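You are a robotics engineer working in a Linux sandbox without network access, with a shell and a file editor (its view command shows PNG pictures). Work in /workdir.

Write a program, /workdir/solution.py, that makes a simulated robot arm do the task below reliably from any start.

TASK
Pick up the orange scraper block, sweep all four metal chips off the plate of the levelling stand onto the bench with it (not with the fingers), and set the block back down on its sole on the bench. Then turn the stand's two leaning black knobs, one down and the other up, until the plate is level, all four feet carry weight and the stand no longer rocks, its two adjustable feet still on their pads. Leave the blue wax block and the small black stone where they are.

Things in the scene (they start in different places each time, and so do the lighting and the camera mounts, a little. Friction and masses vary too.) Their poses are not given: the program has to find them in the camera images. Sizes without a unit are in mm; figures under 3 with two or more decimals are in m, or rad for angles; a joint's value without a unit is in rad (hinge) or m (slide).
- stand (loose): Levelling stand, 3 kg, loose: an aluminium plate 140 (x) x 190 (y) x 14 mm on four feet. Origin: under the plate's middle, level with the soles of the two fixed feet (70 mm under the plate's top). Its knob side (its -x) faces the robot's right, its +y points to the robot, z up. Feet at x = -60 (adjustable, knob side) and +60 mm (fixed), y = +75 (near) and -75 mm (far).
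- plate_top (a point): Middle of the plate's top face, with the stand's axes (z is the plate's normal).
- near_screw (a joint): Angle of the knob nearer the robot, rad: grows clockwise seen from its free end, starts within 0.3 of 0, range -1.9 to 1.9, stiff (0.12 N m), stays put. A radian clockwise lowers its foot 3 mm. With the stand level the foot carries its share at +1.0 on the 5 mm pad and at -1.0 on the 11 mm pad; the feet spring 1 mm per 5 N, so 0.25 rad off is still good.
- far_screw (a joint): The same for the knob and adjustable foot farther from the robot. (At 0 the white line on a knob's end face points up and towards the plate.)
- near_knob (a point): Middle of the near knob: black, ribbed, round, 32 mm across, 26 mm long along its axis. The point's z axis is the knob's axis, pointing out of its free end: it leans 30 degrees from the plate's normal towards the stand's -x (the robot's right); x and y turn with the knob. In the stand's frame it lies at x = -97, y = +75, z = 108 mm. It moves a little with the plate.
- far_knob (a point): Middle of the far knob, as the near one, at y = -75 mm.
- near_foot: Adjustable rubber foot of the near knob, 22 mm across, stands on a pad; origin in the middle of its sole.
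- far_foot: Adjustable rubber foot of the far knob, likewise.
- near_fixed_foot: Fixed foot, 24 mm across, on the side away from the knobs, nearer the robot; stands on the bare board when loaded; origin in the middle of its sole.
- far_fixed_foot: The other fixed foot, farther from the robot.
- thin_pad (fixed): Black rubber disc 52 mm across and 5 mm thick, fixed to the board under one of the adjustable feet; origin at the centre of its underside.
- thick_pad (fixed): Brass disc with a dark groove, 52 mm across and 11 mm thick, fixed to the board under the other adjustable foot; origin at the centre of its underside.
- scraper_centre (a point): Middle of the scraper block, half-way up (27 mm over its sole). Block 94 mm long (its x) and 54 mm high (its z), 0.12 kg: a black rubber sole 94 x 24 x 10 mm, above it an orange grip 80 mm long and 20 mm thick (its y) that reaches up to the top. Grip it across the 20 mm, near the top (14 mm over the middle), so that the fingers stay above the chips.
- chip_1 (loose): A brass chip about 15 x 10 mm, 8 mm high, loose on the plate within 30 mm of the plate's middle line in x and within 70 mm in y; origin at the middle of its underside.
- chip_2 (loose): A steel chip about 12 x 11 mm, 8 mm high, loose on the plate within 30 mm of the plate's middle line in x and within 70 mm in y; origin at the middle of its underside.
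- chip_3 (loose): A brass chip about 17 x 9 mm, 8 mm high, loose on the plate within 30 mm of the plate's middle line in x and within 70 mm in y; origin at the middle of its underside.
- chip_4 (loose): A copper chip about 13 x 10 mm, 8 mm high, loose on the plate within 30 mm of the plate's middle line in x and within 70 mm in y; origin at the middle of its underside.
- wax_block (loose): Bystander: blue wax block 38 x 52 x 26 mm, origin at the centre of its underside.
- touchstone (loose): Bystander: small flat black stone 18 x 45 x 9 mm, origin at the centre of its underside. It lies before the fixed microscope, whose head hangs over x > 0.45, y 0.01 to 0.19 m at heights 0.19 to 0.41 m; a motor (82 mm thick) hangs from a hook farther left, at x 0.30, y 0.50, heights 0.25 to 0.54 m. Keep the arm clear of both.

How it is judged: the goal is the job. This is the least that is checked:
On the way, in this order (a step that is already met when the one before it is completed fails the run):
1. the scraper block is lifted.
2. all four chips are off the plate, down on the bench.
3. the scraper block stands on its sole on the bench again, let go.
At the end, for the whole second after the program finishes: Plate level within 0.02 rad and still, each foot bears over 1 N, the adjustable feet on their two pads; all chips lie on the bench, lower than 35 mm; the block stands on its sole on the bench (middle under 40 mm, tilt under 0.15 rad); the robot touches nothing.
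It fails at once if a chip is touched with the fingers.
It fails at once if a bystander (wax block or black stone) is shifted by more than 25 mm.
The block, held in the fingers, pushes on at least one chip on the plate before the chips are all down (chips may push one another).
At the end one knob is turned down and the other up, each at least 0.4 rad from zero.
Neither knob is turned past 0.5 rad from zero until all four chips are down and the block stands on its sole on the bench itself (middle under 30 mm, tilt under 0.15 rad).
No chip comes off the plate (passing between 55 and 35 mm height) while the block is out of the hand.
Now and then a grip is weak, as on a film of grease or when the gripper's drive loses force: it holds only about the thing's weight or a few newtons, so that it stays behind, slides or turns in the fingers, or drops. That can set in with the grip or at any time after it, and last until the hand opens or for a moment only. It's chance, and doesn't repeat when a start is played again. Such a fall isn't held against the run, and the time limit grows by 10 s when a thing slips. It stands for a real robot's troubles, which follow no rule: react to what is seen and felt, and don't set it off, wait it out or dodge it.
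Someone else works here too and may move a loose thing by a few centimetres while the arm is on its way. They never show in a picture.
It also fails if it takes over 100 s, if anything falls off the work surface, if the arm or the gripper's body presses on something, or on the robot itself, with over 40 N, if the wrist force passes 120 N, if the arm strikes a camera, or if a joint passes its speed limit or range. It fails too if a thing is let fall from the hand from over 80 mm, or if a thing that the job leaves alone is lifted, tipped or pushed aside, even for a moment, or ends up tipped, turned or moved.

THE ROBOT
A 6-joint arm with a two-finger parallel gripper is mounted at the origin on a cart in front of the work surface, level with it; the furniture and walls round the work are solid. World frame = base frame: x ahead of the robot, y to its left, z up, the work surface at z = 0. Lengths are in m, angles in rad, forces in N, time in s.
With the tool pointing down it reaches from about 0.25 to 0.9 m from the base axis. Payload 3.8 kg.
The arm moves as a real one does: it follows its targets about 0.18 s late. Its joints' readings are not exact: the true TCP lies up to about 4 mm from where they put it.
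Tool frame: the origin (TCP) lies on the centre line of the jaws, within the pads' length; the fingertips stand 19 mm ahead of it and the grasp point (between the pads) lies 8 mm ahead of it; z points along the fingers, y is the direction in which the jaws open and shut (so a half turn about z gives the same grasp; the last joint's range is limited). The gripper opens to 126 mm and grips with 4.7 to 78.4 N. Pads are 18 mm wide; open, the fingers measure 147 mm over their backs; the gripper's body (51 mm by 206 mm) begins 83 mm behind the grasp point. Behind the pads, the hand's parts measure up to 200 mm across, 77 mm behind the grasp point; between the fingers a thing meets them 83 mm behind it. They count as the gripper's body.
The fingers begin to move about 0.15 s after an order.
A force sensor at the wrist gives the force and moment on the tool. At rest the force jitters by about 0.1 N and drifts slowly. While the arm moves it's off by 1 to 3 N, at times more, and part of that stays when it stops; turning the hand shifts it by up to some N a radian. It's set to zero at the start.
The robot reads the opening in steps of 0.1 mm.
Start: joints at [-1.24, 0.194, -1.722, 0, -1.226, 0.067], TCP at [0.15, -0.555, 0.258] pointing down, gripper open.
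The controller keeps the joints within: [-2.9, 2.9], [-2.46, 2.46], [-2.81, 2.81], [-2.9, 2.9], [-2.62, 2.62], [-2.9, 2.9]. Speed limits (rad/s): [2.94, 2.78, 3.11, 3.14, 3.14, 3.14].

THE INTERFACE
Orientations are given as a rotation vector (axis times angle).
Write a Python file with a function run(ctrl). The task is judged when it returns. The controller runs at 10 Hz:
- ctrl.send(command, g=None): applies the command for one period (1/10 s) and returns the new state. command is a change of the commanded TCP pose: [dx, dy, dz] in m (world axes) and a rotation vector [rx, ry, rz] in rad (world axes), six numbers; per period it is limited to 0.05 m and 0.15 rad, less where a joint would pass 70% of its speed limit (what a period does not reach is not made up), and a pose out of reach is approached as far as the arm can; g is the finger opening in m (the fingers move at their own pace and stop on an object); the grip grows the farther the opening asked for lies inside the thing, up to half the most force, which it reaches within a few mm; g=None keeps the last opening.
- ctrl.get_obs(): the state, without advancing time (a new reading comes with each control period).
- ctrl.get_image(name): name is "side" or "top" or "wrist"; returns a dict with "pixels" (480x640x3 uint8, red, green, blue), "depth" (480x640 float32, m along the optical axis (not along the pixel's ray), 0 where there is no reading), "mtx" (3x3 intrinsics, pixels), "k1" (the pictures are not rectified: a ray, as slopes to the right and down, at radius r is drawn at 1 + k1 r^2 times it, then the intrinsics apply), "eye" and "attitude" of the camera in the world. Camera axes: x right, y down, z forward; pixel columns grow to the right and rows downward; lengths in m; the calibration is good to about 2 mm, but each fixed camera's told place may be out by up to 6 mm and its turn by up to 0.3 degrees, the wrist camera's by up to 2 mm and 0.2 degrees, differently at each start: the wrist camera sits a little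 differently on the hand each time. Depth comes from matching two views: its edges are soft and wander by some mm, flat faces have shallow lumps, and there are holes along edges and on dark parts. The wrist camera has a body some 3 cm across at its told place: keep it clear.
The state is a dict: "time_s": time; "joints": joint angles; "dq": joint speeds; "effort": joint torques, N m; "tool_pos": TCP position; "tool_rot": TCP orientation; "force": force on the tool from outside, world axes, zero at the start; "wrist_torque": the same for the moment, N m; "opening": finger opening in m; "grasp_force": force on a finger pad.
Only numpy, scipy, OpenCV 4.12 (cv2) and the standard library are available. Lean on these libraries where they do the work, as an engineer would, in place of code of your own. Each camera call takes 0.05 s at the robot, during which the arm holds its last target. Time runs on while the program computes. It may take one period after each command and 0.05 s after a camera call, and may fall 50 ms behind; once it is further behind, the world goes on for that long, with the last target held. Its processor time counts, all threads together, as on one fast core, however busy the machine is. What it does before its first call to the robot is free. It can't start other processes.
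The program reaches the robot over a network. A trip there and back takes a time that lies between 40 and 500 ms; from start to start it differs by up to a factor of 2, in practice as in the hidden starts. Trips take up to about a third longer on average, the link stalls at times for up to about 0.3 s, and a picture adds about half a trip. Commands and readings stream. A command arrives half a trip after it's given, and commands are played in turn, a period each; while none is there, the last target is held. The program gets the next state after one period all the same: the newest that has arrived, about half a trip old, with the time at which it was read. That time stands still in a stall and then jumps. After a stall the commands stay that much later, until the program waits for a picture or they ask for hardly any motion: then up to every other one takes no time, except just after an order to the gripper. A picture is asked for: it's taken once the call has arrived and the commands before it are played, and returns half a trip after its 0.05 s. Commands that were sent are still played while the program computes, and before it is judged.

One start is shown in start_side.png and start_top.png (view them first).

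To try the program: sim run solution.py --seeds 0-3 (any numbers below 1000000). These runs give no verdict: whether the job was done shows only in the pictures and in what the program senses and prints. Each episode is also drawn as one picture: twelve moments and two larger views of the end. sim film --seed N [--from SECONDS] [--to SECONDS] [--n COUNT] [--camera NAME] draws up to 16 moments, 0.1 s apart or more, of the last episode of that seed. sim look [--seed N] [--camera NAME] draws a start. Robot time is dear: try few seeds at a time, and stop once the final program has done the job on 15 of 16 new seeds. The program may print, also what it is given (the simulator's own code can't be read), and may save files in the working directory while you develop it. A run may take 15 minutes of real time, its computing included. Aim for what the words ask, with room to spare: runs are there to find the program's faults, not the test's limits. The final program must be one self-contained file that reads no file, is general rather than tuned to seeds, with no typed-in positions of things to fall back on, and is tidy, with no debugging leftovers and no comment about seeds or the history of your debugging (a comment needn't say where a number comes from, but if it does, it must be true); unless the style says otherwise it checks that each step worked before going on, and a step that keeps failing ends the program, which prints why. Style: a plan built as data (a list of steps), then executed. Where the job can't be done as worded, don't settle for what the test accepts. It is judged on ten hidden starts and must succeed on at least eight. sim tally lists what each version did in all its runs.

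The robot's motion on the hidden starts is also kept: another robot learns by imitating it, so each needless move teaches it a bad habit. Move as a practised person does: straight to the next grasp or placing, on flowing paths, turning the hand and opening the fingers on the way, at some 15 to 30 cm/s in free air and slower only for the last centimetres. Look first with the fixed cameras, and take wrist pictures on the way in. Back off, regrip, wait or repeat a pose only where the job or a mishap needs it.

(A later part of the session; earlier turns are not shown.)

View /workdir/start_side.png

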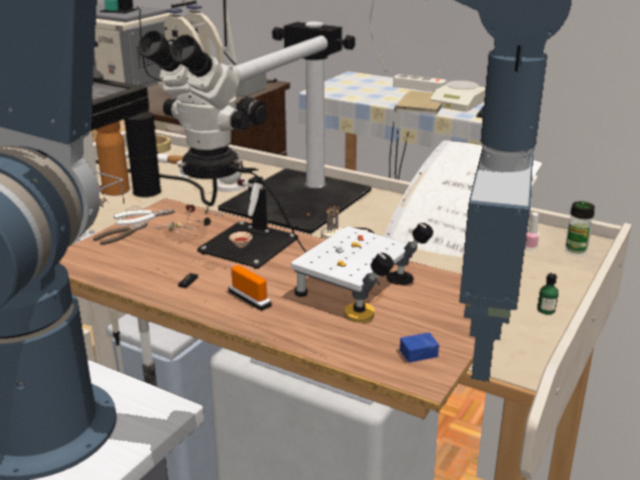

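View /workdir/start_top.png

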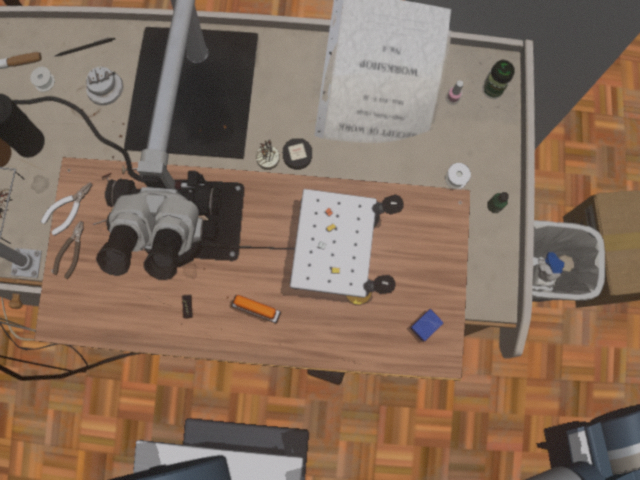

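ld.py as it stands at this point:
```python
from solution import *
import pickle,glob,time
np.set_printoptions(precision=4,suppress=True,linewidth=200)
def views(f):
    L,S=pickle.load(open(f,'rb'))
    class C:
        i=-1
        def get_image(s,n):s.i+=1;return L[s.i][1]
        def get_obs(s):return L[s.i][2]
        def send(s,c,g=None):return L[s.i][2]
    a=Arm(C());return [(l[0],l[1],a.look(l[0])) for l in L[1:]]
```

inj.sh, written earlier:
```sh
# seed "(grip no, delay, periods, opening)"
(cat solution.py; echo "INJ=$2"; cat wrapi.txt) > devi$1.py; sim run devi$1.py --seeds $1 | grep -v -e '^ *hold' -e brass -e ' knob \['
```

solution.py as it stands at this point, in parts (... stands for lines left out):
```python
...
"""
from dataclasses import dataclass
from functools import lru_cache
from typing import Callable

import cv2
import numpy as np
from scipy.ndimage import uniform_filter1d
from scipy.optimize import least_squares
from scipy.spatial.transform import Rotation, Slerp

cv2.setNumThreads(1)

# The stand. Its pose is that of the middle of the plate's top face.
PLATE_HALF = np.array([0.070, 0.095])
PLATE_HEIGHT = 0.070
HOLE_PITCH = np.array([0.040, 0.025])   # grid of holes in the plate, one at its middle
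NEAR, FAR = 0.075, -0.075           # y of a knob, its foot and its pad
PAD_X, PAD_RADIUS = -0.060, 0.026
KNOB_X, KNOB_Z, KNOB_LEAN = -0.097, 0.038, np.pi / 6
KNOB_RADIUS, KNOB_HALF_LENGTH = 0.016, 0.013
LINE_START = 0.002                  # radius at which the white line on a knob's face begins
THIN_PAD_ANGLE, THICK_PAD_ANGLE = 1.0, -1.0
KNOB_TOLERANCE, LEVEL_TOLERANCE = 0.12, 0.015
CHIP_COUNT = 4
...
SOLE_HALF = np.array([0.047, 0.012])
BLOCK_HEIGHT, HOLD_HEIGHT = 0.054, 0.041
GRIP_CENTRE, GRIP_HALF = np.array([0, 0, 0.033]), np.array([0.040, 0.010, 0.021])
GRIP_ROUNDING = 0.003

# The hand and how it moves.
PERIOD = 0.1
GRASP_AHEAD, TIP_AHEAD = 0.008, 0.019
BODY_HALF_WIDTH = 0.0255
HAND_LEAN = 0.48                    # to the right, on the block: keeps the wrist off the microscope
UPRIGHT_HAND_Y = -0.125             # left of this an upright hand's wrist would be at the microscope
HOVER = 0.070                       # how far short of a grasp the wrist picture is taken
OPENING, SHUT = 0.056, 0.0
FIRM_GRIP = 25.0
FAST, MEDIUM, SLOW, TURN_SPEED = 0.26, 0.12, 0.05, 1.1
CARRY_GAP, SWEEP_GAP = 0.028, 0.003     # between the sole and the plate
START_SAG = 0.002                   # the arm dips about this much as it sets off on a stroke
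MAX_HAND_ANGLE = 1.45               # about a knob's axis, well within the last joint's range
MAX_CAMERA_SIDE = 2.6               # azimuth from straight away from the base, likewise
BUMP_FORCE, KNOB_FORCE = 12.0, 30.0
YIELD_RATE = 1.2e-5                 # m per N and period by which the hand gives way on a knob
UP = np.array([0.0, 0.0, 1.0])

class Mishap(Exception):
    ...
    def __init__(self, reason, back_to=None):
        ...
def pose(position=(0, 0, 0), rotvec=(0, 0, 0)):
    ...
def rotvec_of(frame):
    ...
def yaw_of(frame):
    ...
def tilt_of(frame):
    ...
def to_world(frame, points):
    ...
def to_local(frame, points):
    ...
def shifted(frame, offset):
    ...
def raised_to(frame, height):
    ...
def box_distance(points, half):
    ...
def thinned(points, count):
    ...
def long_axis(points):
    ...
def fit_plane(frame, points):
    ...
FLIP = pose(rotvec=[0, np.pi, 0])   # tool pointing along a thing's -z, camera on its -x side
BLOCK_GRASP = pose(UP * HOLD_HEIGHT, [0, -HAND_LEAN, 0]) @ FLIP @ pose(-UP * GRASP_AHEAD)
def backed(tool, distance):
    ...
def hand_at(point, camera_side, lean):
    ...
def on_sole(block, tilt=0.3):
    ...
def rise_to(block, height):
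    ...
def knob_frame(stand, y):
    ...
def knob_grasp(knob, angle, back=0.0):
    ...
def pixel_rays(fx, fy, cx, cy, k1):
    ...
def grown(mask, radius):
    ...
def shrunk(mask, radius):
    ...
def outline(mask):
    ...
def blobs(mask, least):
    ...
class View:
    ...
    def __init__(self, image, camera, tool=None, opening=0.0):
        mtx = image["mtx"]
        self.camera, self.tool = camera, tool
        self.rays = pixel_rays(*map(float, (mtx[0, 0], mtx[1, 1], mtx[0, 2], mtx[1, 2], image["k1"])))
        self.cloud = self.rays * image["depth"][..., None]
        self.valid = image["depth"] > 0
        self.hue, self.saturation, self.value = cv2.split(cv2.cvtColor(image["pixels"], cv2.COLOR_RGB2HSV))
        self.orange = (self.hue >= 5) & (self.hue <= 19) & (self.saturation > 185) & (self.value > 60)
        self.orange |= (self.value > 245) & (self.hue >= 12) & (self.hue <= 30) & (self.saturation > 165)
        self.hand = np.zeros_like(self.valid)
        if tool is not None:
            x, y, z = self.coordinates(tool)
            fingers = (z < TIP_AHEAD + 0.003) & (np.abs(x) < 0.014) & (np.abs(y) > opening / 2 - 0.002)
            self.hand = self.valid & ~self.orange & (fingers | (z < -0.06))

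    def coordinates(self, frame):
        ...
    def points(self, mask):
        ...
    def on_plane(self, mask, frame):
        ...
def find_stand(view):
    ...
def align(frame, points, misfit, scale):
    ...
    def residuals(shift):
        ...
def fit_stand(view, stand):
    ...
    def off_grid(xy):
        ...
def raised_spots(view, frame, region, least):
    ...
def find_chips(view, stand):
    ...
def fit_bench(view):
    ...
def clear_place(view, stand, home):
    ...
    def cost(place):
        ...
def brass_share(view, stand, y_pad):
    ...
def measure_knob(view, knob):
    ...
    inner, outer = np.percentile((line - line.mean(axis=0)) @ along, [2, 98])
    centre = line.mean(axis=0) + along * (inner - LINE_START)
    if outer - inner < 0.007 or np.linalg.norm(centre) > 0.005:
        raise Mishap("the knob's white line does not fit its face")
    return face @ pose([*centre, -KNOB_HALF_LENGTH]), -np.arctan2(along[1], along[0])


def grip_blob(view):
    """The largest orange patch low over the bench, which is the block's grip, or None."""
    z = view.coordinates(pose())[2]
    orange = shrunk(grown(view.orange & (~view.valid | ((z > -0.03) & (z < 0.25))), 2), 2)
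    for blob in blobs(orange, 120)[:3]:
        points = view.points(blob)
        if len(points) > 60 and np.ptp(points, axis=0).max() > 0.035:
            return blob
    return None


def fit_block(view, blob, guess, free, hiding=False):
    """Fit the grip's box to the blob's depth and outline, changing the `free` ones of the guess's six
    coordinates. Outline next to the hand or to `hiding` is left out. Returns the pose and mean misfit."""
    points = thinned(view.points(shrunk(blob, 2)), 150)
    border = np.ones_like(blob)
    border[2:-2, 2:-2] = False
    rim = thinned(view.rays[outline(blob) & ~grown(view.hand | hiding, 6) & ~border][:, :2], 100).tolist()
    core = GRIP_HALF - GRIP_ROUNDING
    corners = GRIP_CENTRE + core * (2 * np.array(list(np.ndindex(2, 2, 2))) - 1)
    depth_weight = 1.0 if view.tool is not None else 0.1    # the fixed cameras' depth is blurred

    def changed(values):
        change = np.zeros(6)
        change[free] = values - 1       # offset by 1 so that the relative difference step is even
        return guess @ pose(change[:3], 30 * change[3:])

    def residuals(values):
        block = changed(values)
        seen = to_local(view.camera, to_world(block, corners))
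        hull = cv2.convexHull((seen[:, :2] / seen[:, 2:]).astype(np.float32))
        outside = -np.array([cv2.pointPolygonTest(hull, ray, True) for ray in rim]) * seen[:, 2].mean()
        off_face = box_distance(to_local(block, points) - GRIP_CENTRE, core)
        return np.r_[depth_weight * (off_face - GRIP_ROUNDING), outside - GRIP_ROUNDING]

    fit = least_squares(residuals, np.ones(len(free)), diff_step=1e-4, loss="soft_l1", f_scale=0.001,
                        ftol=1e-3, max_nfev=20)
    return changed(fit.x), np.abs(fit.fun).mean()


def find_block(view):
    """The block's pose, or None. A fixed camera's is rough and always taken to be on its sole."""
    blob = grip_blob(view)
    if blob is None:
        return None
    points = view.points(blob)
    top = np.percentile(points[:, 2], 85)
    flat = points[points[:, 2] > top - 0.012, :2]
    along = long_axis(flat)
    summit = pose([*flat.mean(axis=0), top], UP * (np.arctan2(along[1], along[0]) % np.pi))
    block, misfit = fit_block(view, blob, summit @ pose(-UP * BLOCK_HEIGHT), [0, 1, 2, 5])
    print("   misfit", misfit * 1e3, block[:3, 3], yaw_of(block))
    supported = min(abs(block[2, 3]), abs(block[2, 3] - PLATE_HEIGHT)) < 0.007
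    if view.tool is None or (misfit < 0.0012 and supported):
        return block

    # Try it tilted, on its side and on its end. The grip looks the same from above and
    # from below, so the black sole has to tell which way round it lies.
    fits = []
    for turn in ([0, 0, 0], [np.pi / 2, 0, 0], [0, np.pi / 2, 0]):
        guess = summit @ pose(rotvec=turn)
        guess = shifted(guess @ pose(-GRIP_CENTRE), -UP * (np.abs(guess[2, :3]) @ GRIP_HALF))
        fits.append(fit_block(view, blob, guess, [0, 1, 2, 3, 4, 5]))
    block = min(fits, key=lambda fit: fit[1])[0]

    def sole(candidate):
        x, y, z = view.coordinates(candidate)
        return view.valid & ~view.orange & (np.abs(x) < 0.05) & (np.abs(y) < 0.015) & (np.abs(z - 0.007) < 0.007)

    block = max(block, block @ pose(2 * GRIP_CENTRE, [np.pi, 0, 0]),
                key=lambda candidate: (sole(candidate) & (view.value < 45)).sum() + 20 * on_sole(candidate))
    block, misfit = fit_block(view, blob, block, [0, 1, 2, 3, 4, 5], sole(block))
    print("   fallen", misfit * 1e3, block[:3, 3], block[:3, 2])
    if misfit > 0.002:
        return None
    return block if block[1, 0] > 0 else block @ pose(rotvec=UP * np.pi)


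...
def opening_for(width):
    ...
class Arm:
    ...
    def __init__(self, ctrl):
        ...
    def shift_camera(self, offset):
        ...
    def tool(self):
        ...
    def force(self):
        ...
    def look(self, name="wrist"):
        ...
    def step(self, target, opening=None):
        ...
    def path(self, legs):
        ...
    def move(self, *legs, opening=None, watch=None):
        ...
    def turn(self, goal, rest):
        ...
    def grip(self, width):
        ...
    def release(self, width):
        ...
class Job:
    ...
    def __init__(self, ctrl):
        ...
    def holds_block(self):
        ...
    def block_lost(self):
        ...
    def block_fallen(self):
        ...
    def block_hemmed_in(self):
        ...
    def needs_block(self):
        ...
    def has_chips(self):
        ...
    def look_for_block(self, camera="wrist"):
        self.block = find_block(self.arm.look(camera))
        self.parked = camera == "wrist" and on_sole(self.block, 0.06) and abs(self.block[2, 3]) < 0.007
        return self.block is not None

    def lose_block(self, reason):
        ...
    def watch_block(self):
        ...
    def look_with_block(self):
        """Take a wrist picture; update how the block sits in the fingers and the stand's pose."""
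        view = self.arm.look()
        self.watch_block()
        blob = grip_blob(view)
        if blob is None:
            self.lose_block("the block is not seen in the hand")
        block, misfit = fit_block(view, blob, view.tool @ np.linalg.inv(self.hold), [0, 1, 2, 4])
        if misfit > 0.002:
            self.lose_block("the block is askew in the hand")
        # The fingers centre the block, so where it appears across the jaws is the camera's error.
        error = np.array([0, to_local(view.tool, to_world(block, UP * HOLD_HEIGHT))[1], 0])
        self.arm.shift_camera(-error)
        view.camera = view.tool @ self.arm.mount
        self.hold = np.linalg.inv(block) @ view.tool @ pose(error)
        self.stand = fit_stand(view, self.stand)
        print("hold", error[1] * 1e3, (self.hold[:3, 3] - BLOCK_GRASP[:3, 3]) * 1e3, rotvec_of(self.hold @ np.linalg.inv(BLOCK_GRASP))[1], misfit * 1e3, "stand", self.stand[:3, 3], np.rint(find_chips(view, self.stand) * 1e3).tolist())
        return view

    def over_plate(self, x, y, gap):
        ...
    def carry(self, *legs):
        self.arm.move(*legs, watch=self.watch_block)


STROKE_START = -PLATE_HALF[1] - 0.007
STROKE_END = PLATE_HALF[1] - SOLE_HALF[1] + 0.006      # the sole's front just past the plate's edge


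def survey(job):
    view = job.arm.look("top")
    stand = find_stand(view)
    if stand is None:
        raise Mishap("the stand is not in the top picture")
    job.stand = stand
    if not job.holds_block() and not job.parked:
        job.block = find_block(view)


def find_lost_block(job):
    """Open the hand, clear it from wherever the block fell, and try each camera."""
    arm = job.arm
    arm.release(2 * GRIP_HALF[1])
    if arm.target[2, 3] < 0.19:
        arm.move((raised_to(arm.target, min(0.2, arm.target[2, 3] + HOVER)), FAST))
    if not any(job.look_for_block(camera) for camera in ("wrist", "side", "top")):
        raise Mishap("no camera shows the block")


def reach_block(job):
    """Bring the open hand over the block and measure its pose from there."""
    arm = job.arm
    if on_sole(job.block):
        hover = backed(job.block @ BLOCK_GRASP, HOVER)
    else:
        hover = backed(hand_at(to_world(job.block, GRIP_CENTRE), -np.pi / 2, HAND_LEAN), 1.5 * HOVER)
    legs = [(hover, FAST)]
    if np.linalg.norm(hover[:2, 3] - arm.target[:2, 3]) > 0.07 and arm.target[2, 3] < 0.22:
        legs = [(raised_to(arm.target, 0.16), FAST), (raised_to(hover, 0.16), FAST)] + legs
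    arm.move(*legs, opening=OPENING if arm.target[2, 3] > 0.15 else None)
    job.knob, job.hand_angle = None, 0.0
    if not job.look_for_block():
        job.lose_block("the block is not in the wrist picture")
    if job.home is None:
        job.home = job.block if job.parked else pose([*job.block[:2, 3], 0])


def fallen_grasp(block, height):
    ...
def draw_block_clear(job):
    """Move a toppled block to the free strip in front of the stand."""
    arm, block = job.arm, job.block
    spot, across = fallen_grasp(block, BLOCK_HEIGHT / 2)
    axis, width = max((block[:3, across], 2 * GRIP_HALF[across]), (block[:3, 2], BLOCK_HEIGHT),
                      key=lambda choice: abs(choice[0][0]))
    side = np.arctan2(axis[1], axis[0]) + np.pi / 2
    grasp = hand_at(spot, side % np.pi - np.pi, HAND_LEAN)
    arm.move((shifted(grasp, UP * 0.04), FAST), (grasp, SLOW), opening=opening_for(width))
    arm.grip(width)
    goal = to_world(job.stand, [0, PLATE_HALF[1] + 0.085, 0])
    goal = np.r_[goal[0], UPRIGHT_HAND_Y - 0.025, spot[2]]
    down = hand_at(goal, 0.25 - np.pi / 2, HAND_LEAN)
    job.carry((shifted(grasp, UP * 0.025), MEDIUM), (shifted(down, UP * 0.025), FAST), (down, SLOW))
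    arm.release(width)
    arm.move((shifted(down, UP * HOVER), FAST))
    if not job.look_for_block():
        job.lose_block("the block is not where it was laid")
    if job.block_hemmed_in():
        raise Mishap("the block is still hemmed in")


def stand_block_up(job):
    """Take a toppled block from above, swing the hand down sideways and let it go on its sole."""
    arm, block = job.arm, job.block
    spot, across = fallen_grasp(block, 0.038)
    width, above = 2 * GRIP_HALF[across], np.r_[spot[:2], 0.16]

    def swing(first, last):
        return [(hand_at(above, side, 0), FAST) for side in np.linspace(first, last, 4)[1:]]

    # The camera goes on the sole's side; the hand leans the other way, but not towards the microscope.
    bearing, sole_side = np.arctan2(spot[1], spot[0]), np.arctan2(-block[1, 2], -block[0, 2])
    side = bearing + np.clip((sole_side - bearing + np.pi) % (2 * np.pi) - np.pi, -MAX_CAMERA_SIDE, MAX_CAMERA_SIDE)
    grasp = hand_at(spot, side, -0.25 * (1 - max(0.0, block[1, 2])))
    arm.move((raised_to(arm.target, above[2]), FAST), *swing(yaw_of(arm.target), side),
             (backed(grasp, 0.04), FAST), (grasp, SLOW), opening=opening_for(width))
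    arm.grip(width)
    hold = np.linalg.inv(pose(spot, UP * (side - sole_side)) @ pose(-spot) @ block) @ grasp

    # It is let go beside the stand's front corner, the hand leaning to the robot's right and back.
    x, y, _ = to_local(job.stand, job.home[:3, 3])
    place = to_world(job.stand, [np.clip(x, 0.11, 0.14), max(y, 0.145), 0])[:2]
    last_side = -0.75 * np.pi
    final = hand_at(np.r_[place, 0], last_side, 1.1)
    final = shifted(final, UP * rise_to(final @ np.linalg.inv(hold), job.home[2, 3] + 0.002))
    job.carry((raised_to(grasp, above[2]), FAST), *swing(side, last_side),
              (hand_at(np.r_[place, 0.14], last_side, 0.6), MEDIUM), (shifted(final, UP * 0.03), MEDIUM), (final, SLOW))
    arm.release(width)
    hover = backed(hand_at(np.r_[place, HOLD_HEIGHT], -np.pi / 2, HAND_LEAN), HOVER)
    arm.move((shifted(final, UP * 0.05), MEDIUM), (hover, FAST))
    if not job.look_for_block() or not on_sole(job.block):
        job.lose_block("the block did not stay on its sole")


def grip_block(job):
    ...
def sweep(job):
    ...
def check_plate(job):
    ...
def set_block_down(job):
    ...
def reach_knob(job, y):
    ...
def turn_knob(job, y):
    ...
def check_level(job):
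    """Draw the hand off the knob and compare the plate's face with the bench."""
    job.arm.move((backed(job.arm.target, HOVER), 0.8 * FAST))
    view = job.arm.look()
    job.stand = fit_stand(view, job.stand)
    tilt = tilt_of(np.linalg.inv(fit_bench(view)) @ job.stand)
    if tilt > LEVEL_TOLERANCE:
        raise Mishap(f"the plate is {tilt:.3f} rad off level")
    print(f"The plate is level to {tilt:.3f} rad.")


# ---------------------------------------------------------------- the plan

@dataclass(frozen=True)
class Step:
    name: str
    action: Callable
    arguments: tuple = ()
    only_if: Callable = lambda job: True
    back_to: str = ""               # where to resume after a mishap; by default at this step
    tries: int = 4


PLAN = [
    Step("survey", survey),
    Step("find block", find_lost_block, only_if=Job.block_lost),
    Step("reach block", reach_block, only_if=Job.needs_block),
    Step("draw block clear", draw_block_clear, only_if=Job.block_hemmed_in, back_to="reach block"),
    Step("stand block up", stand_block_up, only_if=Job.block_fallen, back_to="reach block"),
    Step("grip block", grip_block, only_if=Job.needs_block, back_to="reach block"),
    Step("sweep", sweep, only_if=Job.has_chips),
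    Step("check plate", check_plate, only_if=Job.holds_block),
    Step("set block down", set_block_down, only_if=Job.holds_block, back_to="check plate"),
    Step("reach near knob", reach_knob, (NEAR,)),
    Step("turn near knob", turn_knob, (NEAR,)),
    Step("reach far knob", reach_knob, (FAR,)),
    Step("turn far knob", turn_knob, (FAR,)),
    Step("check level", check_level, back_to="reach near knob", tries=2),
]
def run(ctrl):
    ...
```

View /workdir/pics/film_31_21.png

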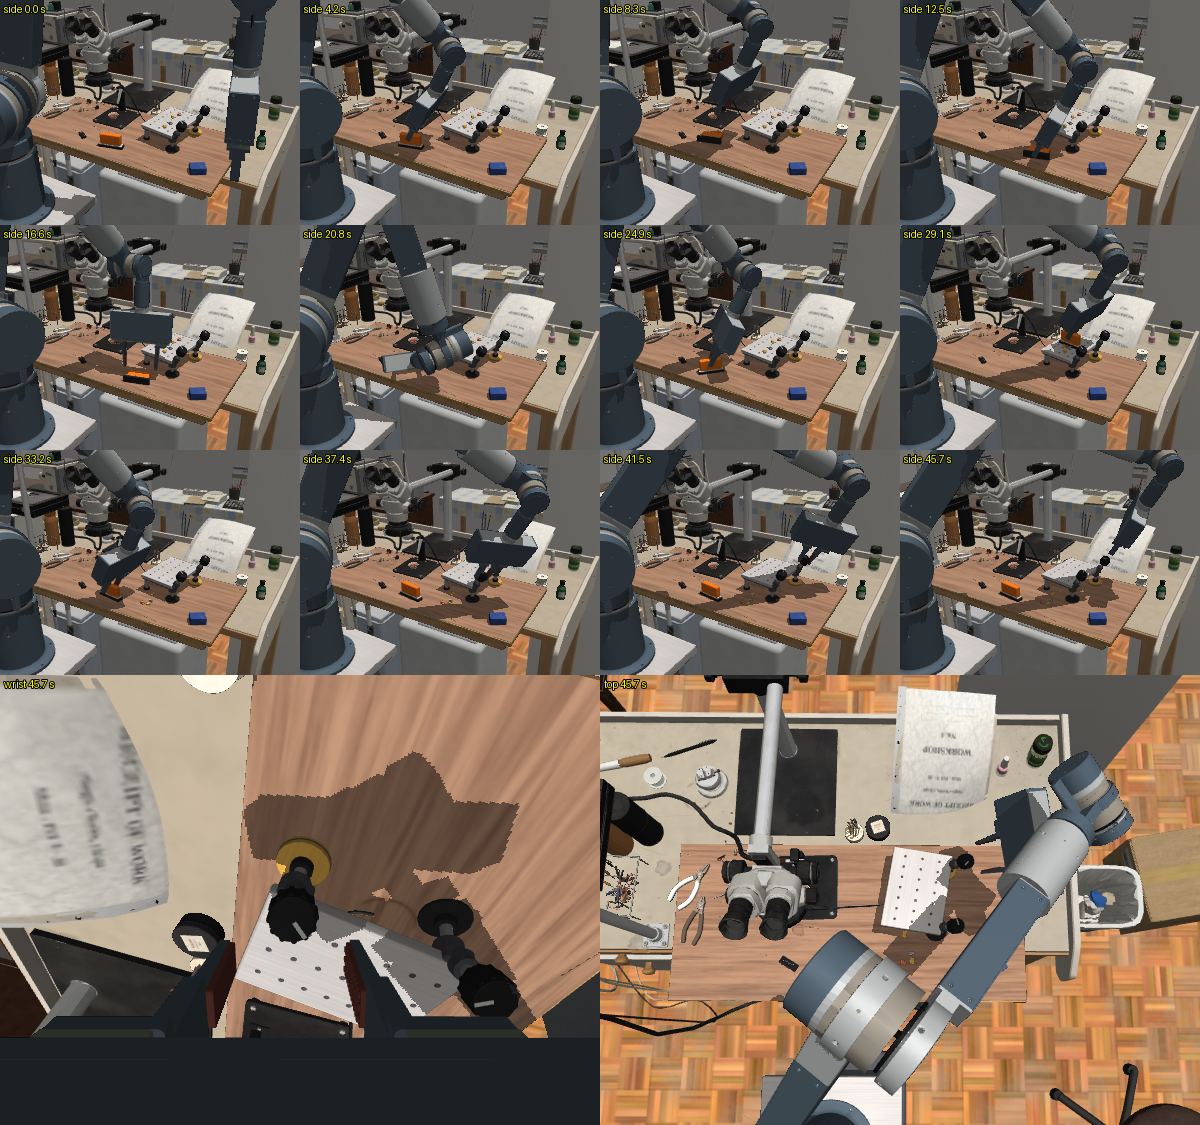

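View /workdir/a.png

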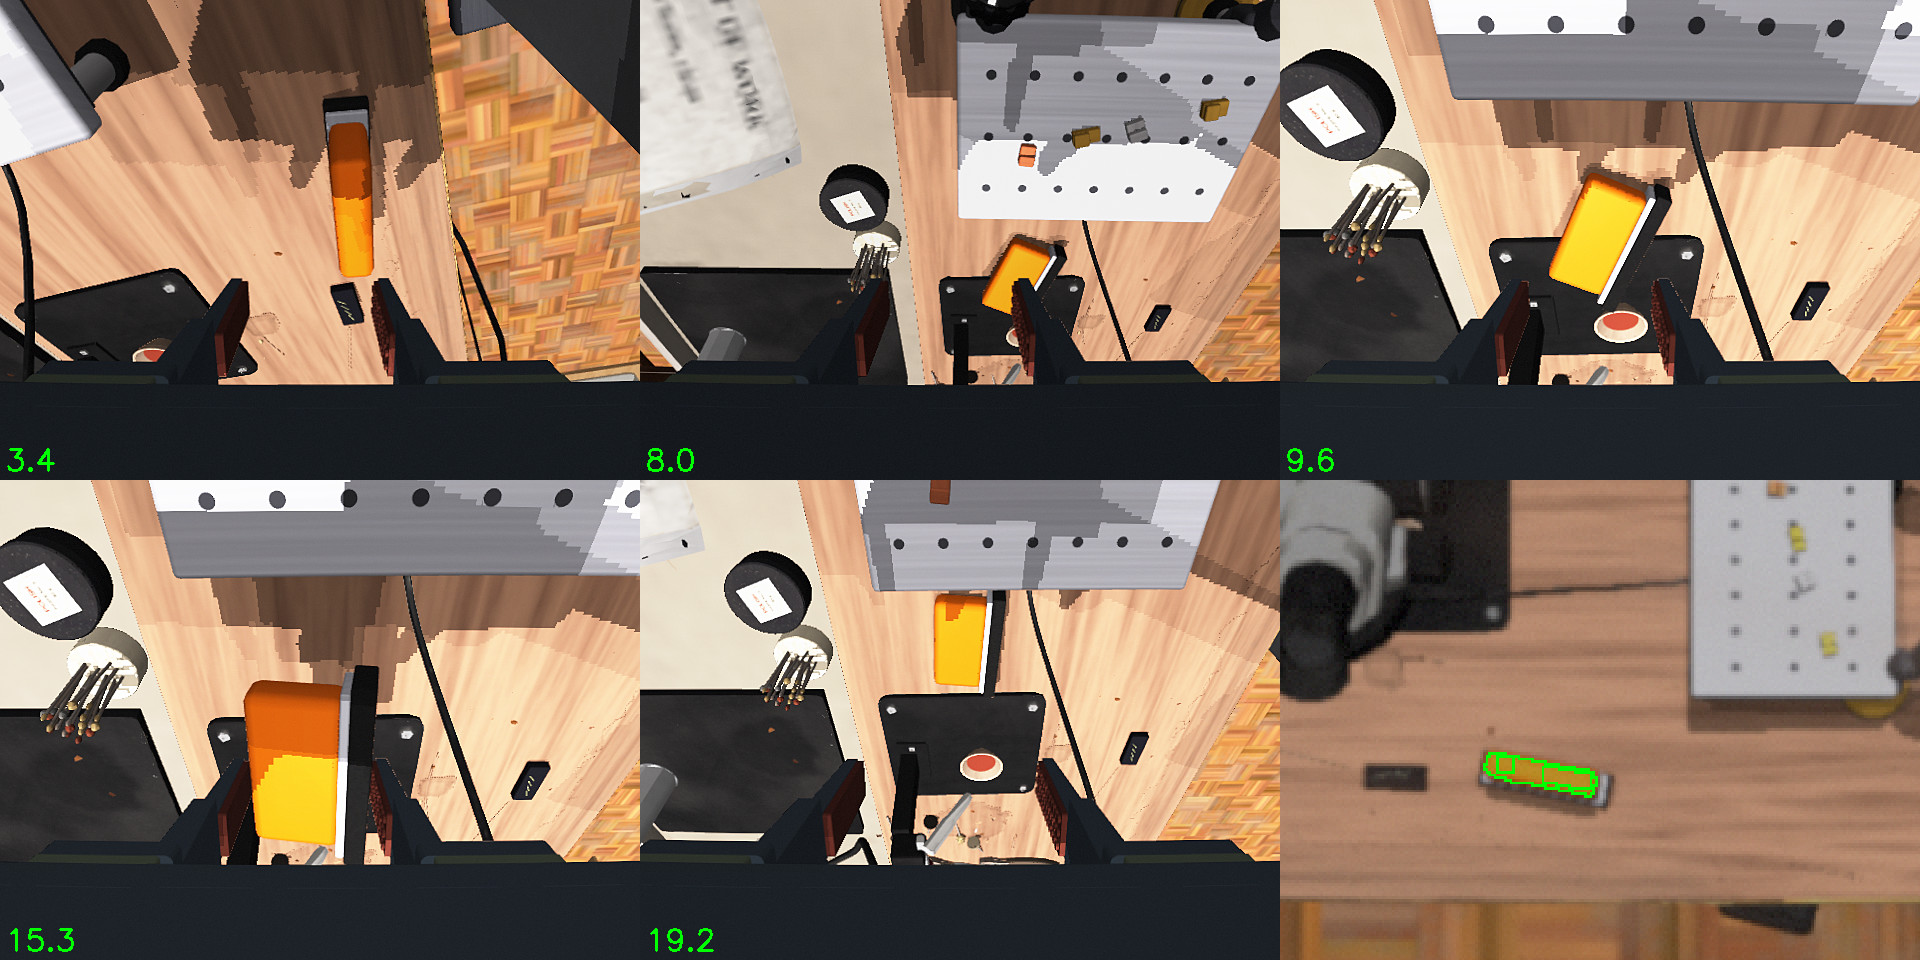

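```bash
cd /workdir; python - <<'E'
s=open('solution.py').read()
def rep(a,b):
    global s
    assert s.count(a)==1,a
    s=s.replace(a,b)
rep("(self.hue <= 19) & (self.saturation > 185) & (self.value > 60)","(self.hue <= 18) & (self.saturation > 160) & (self.value > 70)")
rep("        if len(points) > 60 and np.ptp(points, axis=0).max() > 0.035:\n            return blob",
"        # A chip is too short, the brass pad too low.\n        if len(points) > 60 and np.ptp(points, axis=0).max() > 0.035 and np.percentile(points[:, 2], 75) > 0.015:\n            return binary_fill_holes(blob)")
rep("import uniform_filter1d","import binary_fill_holes, uniform_filter1d")
rep("blobs(orange, 120)[:3]","blobs(orange, 120)[:4]")
rep('''    arm.grip(width)
    goal =''','''    goal =''')
rep('''    job.carry((shifted(grasp, UP * 0.025), MEDIUM), (shifted(down, UP * 0.025), FAST), (down, SLOW))
    arm.release(width)
''','''    job.shift_block(width, (raised_to(backed(grasp, 0.03), CLEAR_HEIGHT), MEDIUM),
                    (raised_to(down, CLEAR_HEIGHT), FAST), (shifted(down, UP * 0.015), FAST), (down, SLOW))
''')
rep("goal = np.r_[goal[0], UPRIGHT_HAND_Y - 0.025, spot[2]]","goal = np.r_[goal[0], UPRIGHT_HAND_Y - 0.025, min(spot[2], 2 * GRIP_HALF[1 - across] + 0.004)]")
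rep('''    arm.grip(width)
    hold =''','''    hold =''')
rep('''    job.carry((raised_to(grasp, above[2]), FAST), *swing(side, last_side),
              (hand_at(np.r_[place, 0.14], last_side, 0.6), MEDIUM), (shifted(final, UP * 0.03), MEDIUM), (final, SLOW))
    arm.release(width)
''','''    job.shift_block(width, (raised_to(grasp, CLEAR_HEIGHT), FAST), *swing(side, last_side),
                    (hand_at(np.r_[place, 0.14], last_side, 0.6), MEDIUM),
                    (shifted(final, UP * 0.03), MEDIUM), (final, SLOW))
''')
rep("np.r_[spot[:2], 0.16]","np.r_[spot[:2], CLEAR_HEIGHT]")
rep("raised_to(arm.target, above[2])","raised_to(arm.target, CLEAR_HEIGHT)")
rep("(raised_to(arm.target, 0.16), FAST), (raised_to(hover, 0.16), FAST)","(raised_to(arm.target, CLEAR_HEIGHT), FAST), (raised_to(hover, CLEAR_HEIGHT), FAST)")
rep("START_SAG =","CLEAR_HEIGHT = 0.16                 # at which the fingers pass over everything on the board\nSTART_SAG =")
rep('''        self.arm.move(*legs, watch=self.watch_block)
''','''        self.arm.move(*legs, watch=self.watch_block)

    def shift_block(self, width, *legs):
        """Grip a toppled block, carry it along the legs and let go; after a bump, put it back."""
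        origin = self.arm.target
        self.arm.grip(width)
        try:
            self.carry(*legs)
        except Mishap:
            if self.block is not None:
                self.arm.move(legs[0], (origin, SLOW))
            raise
        finally:
            self.arm.release(width)
''')
open('solution.py','w').write(s)
E
cat > t6.py <<'E'
from ld import *
import io,contextlib
for f in sorted(glob.glob('data/r_*.pkl')):
  V=views(f);o=[]
  for k,(n,im,v) in enumerate(V[:5]):
    b=grip_blob(v)
    if b is None:o.append('none');continue
    if k in(2,3) and len(V)<12:
        g=BLOCK_GRASP if f>'data/r_34' else pose(UP*HOLD_HEIGHT,[0,-.2,0])@FLIP@pose(-UP*.008)
        m='%.2f'%(1e3*fit_block(v,b,v.tool@np.linalg.inv(g),[0,1,2,4])[1])
    else:
        s=io.StringIO()
        with contextlib.redirect_stdout(s):find_block(v)
        m=s.getvalue().split()[1][:4]
    c=shrunk(b,2);o.append('%s H%d S%d V%d'%(m,np.percentile(v.hue[c],90),np.percentile(v.saturation[c],10),np.percentile(v.value[c],5)))
  v=V[0][2];w=v.valid&(abs(v.coordinates(pose())[2])<.008)&(v.hue<19)
  print(f[7:11],' | '.join(o),'woodS',np.percentile(v.saturation[w],99))
E
python t6.py
```

```text
2393 1.07 H14 S213 V230 | 0.69 H17 S228 V136 | 0.61 H13 S234 V99 | 0.61 H13 S233 V101 | 0.61 H14 S233 V113 woodS 107.0
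2556 1.10 H14 S212 V231 | 0.76 H16 S228 V136 | 0.58 H13 S234 V99 | 0.59 H14 S232 V117 | 0.59 H19 S228 V158 woodS 107.0
2558 0.78 H14 S228 V175 | 0.71 H17 S221 V138 | 0.55 H14 S218 V143 | 0.84 H14 S211 V144 | 0.51 H15 S221 V158 woodS 121.0
2559 1.07 H14 S204 V224 | 0.64 H17 S232 V131 | 0.54 H11 S231 V135 | 0.55 H11 S230 V139 | 0.51 H12 S227 V188 woodS 105.0
2565 0.89 H15 S226 V211 | 0.75 H19 S209 V124 | 0.53 H14 S225 V83 | 0.57 H15 S221 V92 | 0.46 H20 S206 V132 woodS 112.0
2596 0.97 H18 S203 V199 | 0.91 H11 S235 V83 | 0.56 H12 S237 V99 | 0.67 H11 S236 V105 | 0.48 H17 S234 V144 woodS 118.0
2597 1.16 H18 S201 V205 | 0.82 H14 S223 V112 | 2.30 H11 S209 V90 | 0.52 H11 S212 V101 | 0.48 H12 S223 V133 woodS 110.0
2933 1.31 H13 S205 V224 | 0.69 H15 S235 V137 | 0.58 H11 S237 V110 | 0.53 H13 S236 V137 | 0.50 H14 S236 V159 woodS 112.0
2935 1.20 H17 S208 V213 | 0.74 H12 S235 V95 | 0.53 H12 S235 V89 | 0.59 H12 S235 V93 | 0.50 H13 S233 V130 woodS 106.0
2937 1.09 H14 S203 V223 | 0.57 H11 S225 V124 | 2.43 H11 S213 V117 | 0.55 H11 S218 V125 | 0.53 H13 S224 V176 woodS 104.0
2943 0.91 H14 S230 V199 | 0.73 H16 S226 V134 | 0.75 H12 S235 V102 | 0.55 H14 S234 V118 | 0.48 H16 S228 V137 woodS 110.0
2976 0.96 H15 S203 V221 | 0.70 H17 S213 V137 | 0.59 H12 S201 V93 | 0.59 H13 S198 V110 | 0.47 H14 S213 V136 woodS 112.0
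2984 0.94 H16 S213 V197 | 0.78 H11 S209 V87 | 0.69 H11 S196 V89 | 0.61 H11 S193 V104 | 0.56 H11 S213 V106 woodS 110.0
2987 0.80 H13 S209 V161 | 0.67 H14 S236 V117 | 0.56 H11 S235 V114 | 0.62 H11 S235 V122 | 0.47 H11 S234 V160 woodS 127.0
2997 1.20 H18 S182 V203 | 0.84 H13 S211 V104 | 0.61 H12 S193 V97 | 0.59 H12 S192 V107 | 0.56 H14 S214 V133 woodS 109.0
3110 0.81 H14 S211 V111 | 2.19 H15 S219 V111 | 0.87 H14 S224 V104 | 0.61 H15 S228 V220 | 1.01 H13 S222 V95 woodS 111.0
3202 0.95 H20 S198 V211 | 0.64 H20 S227 V133 | 0.51 H14 S237 V105 | 1.37 H17 S225 V115 | 1.35 H16 S229 V116 woodS 114.0
3495 1.09 H15 S203 V203 | 0.63 H12 S233 V117 | 4.36 H12 S234 V118 | 6.33 H12 S234 V116 | 3.45 H18 S226 V182 woodS 103.0
3548 0.79 H13 S227 V126 | 0.71 H15 S227 V126 | 0.86 H12 S229 V110 | 0.75 H14 S228 V118 | 0.54 H17 S223 V142 woodS 122.0
3682 1.09 H15 S203 V203 | 0.63 H12 S233 V117 | 4.11 H12 S234 V118 | 3.34 H12 S234 V116 | 4.37 H12 S234 V115 woodS 103.0
3746 0.94 H21 S200 V183 | 0.55 H20 S231 V119 | 7.87 H21 S218 V137 | 7.68 H26 S201 V210 | 4.93 H25 S216 V142 woodS 109.0
```

```bash
cd /workdir; python - <<'E'
s=open('solution.py').read()
def rep(a,b):
    global s
    assert s.count(a)==1,a
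    s=s.replace(a,b)
i=s.index("        self.orange = ");j=s.index("        self.hand = np.zeros")
s=s[:i]+'''        # Strong light turns the orange yellowish, and the fixed cameras show it paler.
        yellowest = np.where(self.value > 245, 30, np.where(self.value > 170, 21, 18))
        palest = np.where((self.value > 245) | (tool is None), 165, 185)
        self.orange = (self.hue >= 5) & (self.hue <= yellowest) & (self.saturation > palest) & (self.value > 60)
'''+s[j:]
rep("np.abs(fit.fun).mean()","np.minimum(np.abs(fit.fun), 0.004).mean()")
open('solution.py','w').write(s)
E
python t6.py | sed 's/ H[0-9]* S[0-9]* V[0-9]*//g'; sh inj.sh 24 "(1,12,3,.028)";  sh inj.sh 25 "(1,17,3,.028)"
```

```text
2393 1.07 | 0.79 | 0.64 | 0.60 | 0.67 woodS 107.0
2556 1.09 | 0.80 | 0.60 | 0.57 | 0.56 woodS 107.0
2558 0.81 | 0.70 | 0.54 | 0.53 | 0.52 woodS 121.0
2559 1.07 | 0.70 | 0.53 | 0.61 | 0.50 woodS 105.0
2565 0.92 | 0.79 | 0.54 | 0.53 | 0.47 woodS 112.0
2596 0.96 | 0.86 | 0.55 | 0.70 | 0.50 woodS 118.0
2597 1.16 | 0.83 | 0.58 | 0.53 | 0.51 woodS 110.0
2933 1.26 | 0.74 | 0.54 | 0.55 | 0.52 woodS 112.0
2935 1.17 | 0.74 | 0.58 | 0.59 | 0.52 woodS 106.0
2937 1.06 | 0.61 | 0.55 | 0.53 | 0.51 woodS 104.0
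2943 0.95 | 0.75 | 0.57 | 0.58 | 0.50 woodS 110.0
2976 0.96 | 0.70 | 0.58 | 0.55 | 0.52 woodS 112.0
2984 0.98 | 0.75 | 0.65 | 0.63 | 0.56 woodS 110.0
2987 0.81 | 0.72 | 0.58 | 0.56 | 0.51 woodS 127.0
2997 1.19 | 0.80 | 0.75 | 0.93 | 0.55 woodS 109.0
3110 0.86 | 0.74 | 0.91 | 0.59 | 0.60 woodS 111.0
3202 0.98 | 0.68 | 0.54 | 0.98 | 0.92 woodS 114.0
3495 1.05 | 0.69 | 2.37 | 3.13 | 2.19 woodS 103.0
3548 0.84 | 0.72 | 0.67 | 0.61 | 0.61 woodS 122.0
3682 1.05 | 0.69 | 2.34 | 2.26 | 2.57 woodS 103.0
3746 1.00 | 0.60 | 2.92 | 2.50 | 2.65 woodS 109.0
seed 24: stopped at 9.62 s: the arm or the gripper's body pressed on something with over 40 N (gripper body/arm wrist3 on microscope_c3) (9.62 s, 0.22 s of it while the program computed)
  peaks (forces smoothed over 0.04 s; joint_speed as a share of its limit): {'wrist_N': 51.7, 'joint_speed': 0.25}; upsets: ['scraper was moved 35 mm at 2.3 s']
  printed:
       misfit 1.0044287034704567 [ 0.4008 -0.021  -0.0029] 1.3299689553842455
       misfit 0.6194582501146872 [ 0.3732 -0.0432 -0.0035] 1.3828036562930413
    6.6 s, sweep: the block slipped out of the fingers
       misfit 2.725296834175493 [ 0.5929 -0.0159 -0.0187] 1.1043265465262833
       fallen 2.221541166684935 [ 0.576  -0.0365  0.0566] [ 0.4846  0.3427 -0.8048]
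       misfit 2.5347988873726734 [0.6595 0.4939 0.0506] 1.143173627601655
seed 24 drawn, picture: /workdir/pics/film_33_24.png
1 run
seed 25: ran (18.97 s, 0.62 s of it while the program computed)
  peaks (forces smoothed over 0.04 s; joint_speed as a share of its limit): {'wrist_N': 46.62, 'joint_speed': 0.24}
  printed:
       misfit 1.0086075657280935 [ 0.4    -0.069  -0.0079] 1.7298894035568815
       misfit 0.6584337811189883 [ 0.4027 -0.0649 -0.0027] 1.7249996784931163
    6.8 s, sweep: the block is askew in the hand
       misfit 2.571219460869102 [ 0.6831 -0.2449 -0.036 ] 1.440644328110794
       fallen 0.6130182850032857 [ 0.65   -0.2362  0.0092] [ 0.9683 -0.2434 -0.0556]
       misfit 2.476137824943816 [ 0.6842 -0.246  -0.0356] 1.1883759270664833
       fallen 0.6154756346874064 [ 0.6497 -0.236   0.0091] [ 0.9696 -0.2401 -0.0465]
    11.1 s, draw block clear: the hand bumped into something
       misfit 2.4379695298438344 [ 0.6836 -0.246  -0.0355] 1.1588832495012409
       fallen 0.5785749940675151 [ 0.6497 -0.2359  0.0089] [ 0.9701 -0.2395 -0.0391]
    13.2 s, draw block clear: the hand bumped into something
       misfit 2.4404477782247036 [ 0.6841 -0.2461 -0.0356] 1.1657674353571221
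       fallen 0.5755271052587126 [ 0.6497 -0.236   0.0091] [ 0.97   -0.2384 -0.0467]
    15.4 s, draw block clear: the hand bumped into something
       misfit 2.3629061030285325 [ 0.6842 -0.2465 -0.0356] 1.1558702975839266
       fallen 0.5809886582124022 [ 0.6497 -0.2358  0.0091] [ 0.9692 -0.2422 -0.0446]
    17.6 s, draw block clear: the hand bumped into something
    Stopping: the step 'draw block clear' has failed 4 times.
    data/r_3900577485.pkl
seed 25 drawn, picture: /workdir/pics/film_34_25.png
1 run
```

```bash
cd /workdir; python - <<'E'
s=open('solution.py').read()
def rep(a,b,n=1):
    global s
    assert s.count(a)==n,a
    s=s.replace(a,b)
def between(a,b,new):
    global s
    i=s.index(a);j=s.index(b,i) if b else len(s);s=s[:i]+new+s[j:]
between("def grip_blob","def fit_block",'''def grip_blob(view, stand):
    """The block's grip: the largest orange patch of about its size round the stand, or None."""
    x, y, z = view.coordinates(stand)
    nearby = (np.hypot(x, y) < 0.35) & (z > -0.1) & (z < 0.18)
    for blob in blobs(shrunk(grown(view.orange & (nearby | ~view.valid), 2), 2), 120)[:4]:
        points = view.points(blob)
        # A chip is too short, the brass pad too low.
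        if len(points) > 60 and np.ptp(points, axis=0).max() > 0.035 and np.percentile(points[:, 2], 75) > 0.015:
            return binary_fill_holes(blob)
    return None


''')
rep("def find_block(view):","def find_block(view, stand):")
rep("    blob = grip_blob(view)\n    if blob is None:\n        return","    blob = grip_blob(view, stand)\n    if blob is None:\n        return")
rep("grip_blob(view)\n","grip_blob(view, self.stand)\n")
rep("find_block(self.arm.look(camera))","find_block(self.arm.look(camera), self.stand)")
rep("find_block(view)\n","find_block(view, stand)\n")
rep("HOVER = 0.070 ","LEANING_HAND_Y = 0.03               # and left of this even a leaning hand's\nHOVER = 0.070 ")
rep('''    arm = job.arm
    if on_sole(job.block):''','''    arm = job.arm
    if to_world(job.block, GRIP_CENTRE)[1] > LEANING_HAND_Y:
        job.lose_block("the block lies under the microscope, out of safe reach")
    if on_sole(job.block):''')
between("    axis, width = max(","    arm.move((shifted(grasp, UP * 0.04)",'''    # By the microscope the hand leans, its jaws fore and aft; by the stand they run along the plate's edge.
    lean, jaws = HAND_LEAN, np.array([1.0, 0.0, 0.0])
    if spot[1] < UPRIGHT_HAND_Y:
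        lean, jaws = 0.0, job.stand[:3, np.argmin(np.abs(to_local(job.stand, spot)[:2]) - PLATE_HALF)]
    axis, width = max((block[:3, across], 2 * GRIP_HALF[across]), (block[:3, 2], BLOCK_HEIGHT),
                      key=lambda choice: abs(choice[0] @ jaws))
    side = (np.arctan2(axis[1], axis[0]) + np.pi / 2 + 2.4) % np.pi - 2.4
    grasp = hand_at(spot, side, lean)
''')
rep("arm.move((shifted(grasp, UP * 0.04), FAST), (grasp, SLOW), opening","arm.move((raised_to(grasp, 0.1), FAST), (shifted(grasp, UP * 0.04), MEDIUM), (grasp, SLOW),\n             opening")
rep("0.25 - np.pi / 2, HAND_LEAN)","0.25 - np.pi / 2, lean)")
rep('''only_if=Job.block_hemmed_in, back_to="reach block")''','''only_if=Job.block_hemmed_in, back_to="reach block", tries=3)''')
rep('''only_if=Job.block_fallen, back_to="reach block")''','''only_if=Job.block_fallen, back_to="reach block", tries=3)''')
open('solution.py','w').write(s)
E
sh inj.sh 24 "(1,12,3,.028)";  sh inj.sh 25 "(1,17,3,.028)"
```

```text
seed 24: ran (55.2 s, 0.93 s of it while the program computed)
  peaks (forces smoothed over 0.04 s; joint_speed as a share of its limit): {'wrist_N': 10.37, 'joint_speed': 0.58}; upsets: ['scraper was moved 35 mm at 2.3 s']
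  printed:
       misfit 1.0044287034704567 [ 0.4008 -0.021  -0.0029] 1.3299689553842455
       misfit 0.6762881904201978 [ 0.3733 -0.0433 -0.0035] 1.3834131829470788
    6.6 s, sweep: the block slipped out of the fingers
       misfit 2.92854365538635 [ 0.5774 -0.0251 -0.0242] 1.2576046560025298
       fallen 0.5956727384922902 [ 0.5415 -0.0169  0.0187] [ 0.9778 -0.1957 -0.0753]
       misfit 3.0149539545936395 [ 0.5769 -0.0258 -0.0235] 1.2282598959118478
       fallen 0.5657902055110625 [ 0.5413 -0.0187  0.0195] [ 0.9761 -0.1888 -0.1076]
       misfit 2.471160878723068 [ 0.3718 -0.1499 -0.0356] 1.9767614801905267
       fallen 0.5082113859675008 [ 0.3381 -0.1579  0.0094] [ 0.9641  0.2605 -0.052 ]
    21.4 s, stand block up: the block slipped out of the fingers
       misfit 2.547188123120571 [ 0.3691 -0.1477 -0.0364] 1.8674434558353235
       fallen 0.6171401039961864 [ 0.3352 -0.1575  0.0088] [ 0.9628  0.2633 -0.0603]
       misfit 2.286931406583721 [ 0.371  -0.1464 -0.0358] 1.9114451892506203
       fallen 0.5161391101610749 [ 0.3357 -0.1555  0.0094] [ 0.9617  0.2677 -0.059 ]
       misfit 0.9030642212119946 [ 0.3719 -0.055  -0.0035] 2.35267116026156
    place [ 0.02 -0.01  0.  ]
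       misfit 0.53884356882005 [ 0.393  -0.0508 -0.0031] 1.5730287603801234
    turned -0.9813878468216528
    turned 1.0054303533208495
    The plate is level to 0.003 rad.
    Done.
    data/r_4026069763.pkl
seed 24 drawn, picture: /workdir/pics/film_35_24.png
1 run
seed 25: ran (53.73 s, 0.5 s of it while the program computed)
  peaks (forces smoothed over 0.04 s; joint_speed as a share of its limit): {'wrist_N': 10.41, 'joint_speed': 0.5}
  printed:
       misfit 1.0086075657280935 [ 0.4    -0.069  -0.0079] 1.7298894035568815
       misfit 0.6584337811189883 [ 0.4027 -0.0649 -0.0027] 1.7249996784931163
    6.8 s, sweep: the block is askew in the hand
       misfit 2.5090425226759594 [ 0.6833 -0.2449 -0.0362] 1.4585239962188057
       fallen 0.601363582520167 [ 0.65   -0.2361  0.009 ] [ 0.9684 -0.2438 -0.0535]
       misfit 2.439432087637135 [ 0.684  -0.246  -0.0357] 1.1676812504531504
       fallen 0.5650451413278058 [ 0.6498 -0.236   0.0091] [ 0.9701 -0.2375 -0.0508]
       misfit 2.3439788338262413 [ 0.3604 -0.156  -0.035 ] 0.19202361700571755
       fallen 0.5040618063900031 [ 0.3513 -0.1211  0.0096] [ 0.2429 -0.9692 -0.0414]
       misfit 0.810881709118136 [ 0.4026 -0.0737 -0.0029] 2.3462500131070536
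    place [0. 0. 0.]
       misfit 0.4769171356928769 [ 0.4028 -0.0635 -0.0024] 1.5204940478397855
    turned 0.9696654833862172
    turned -0.9866762372661442
    The plate is level to 0.005 rad.
    Done.
    data/r_4104948686.pkl
seed 25 drawn, picture: /workdir/pics/film_36_25.png
1 run
```

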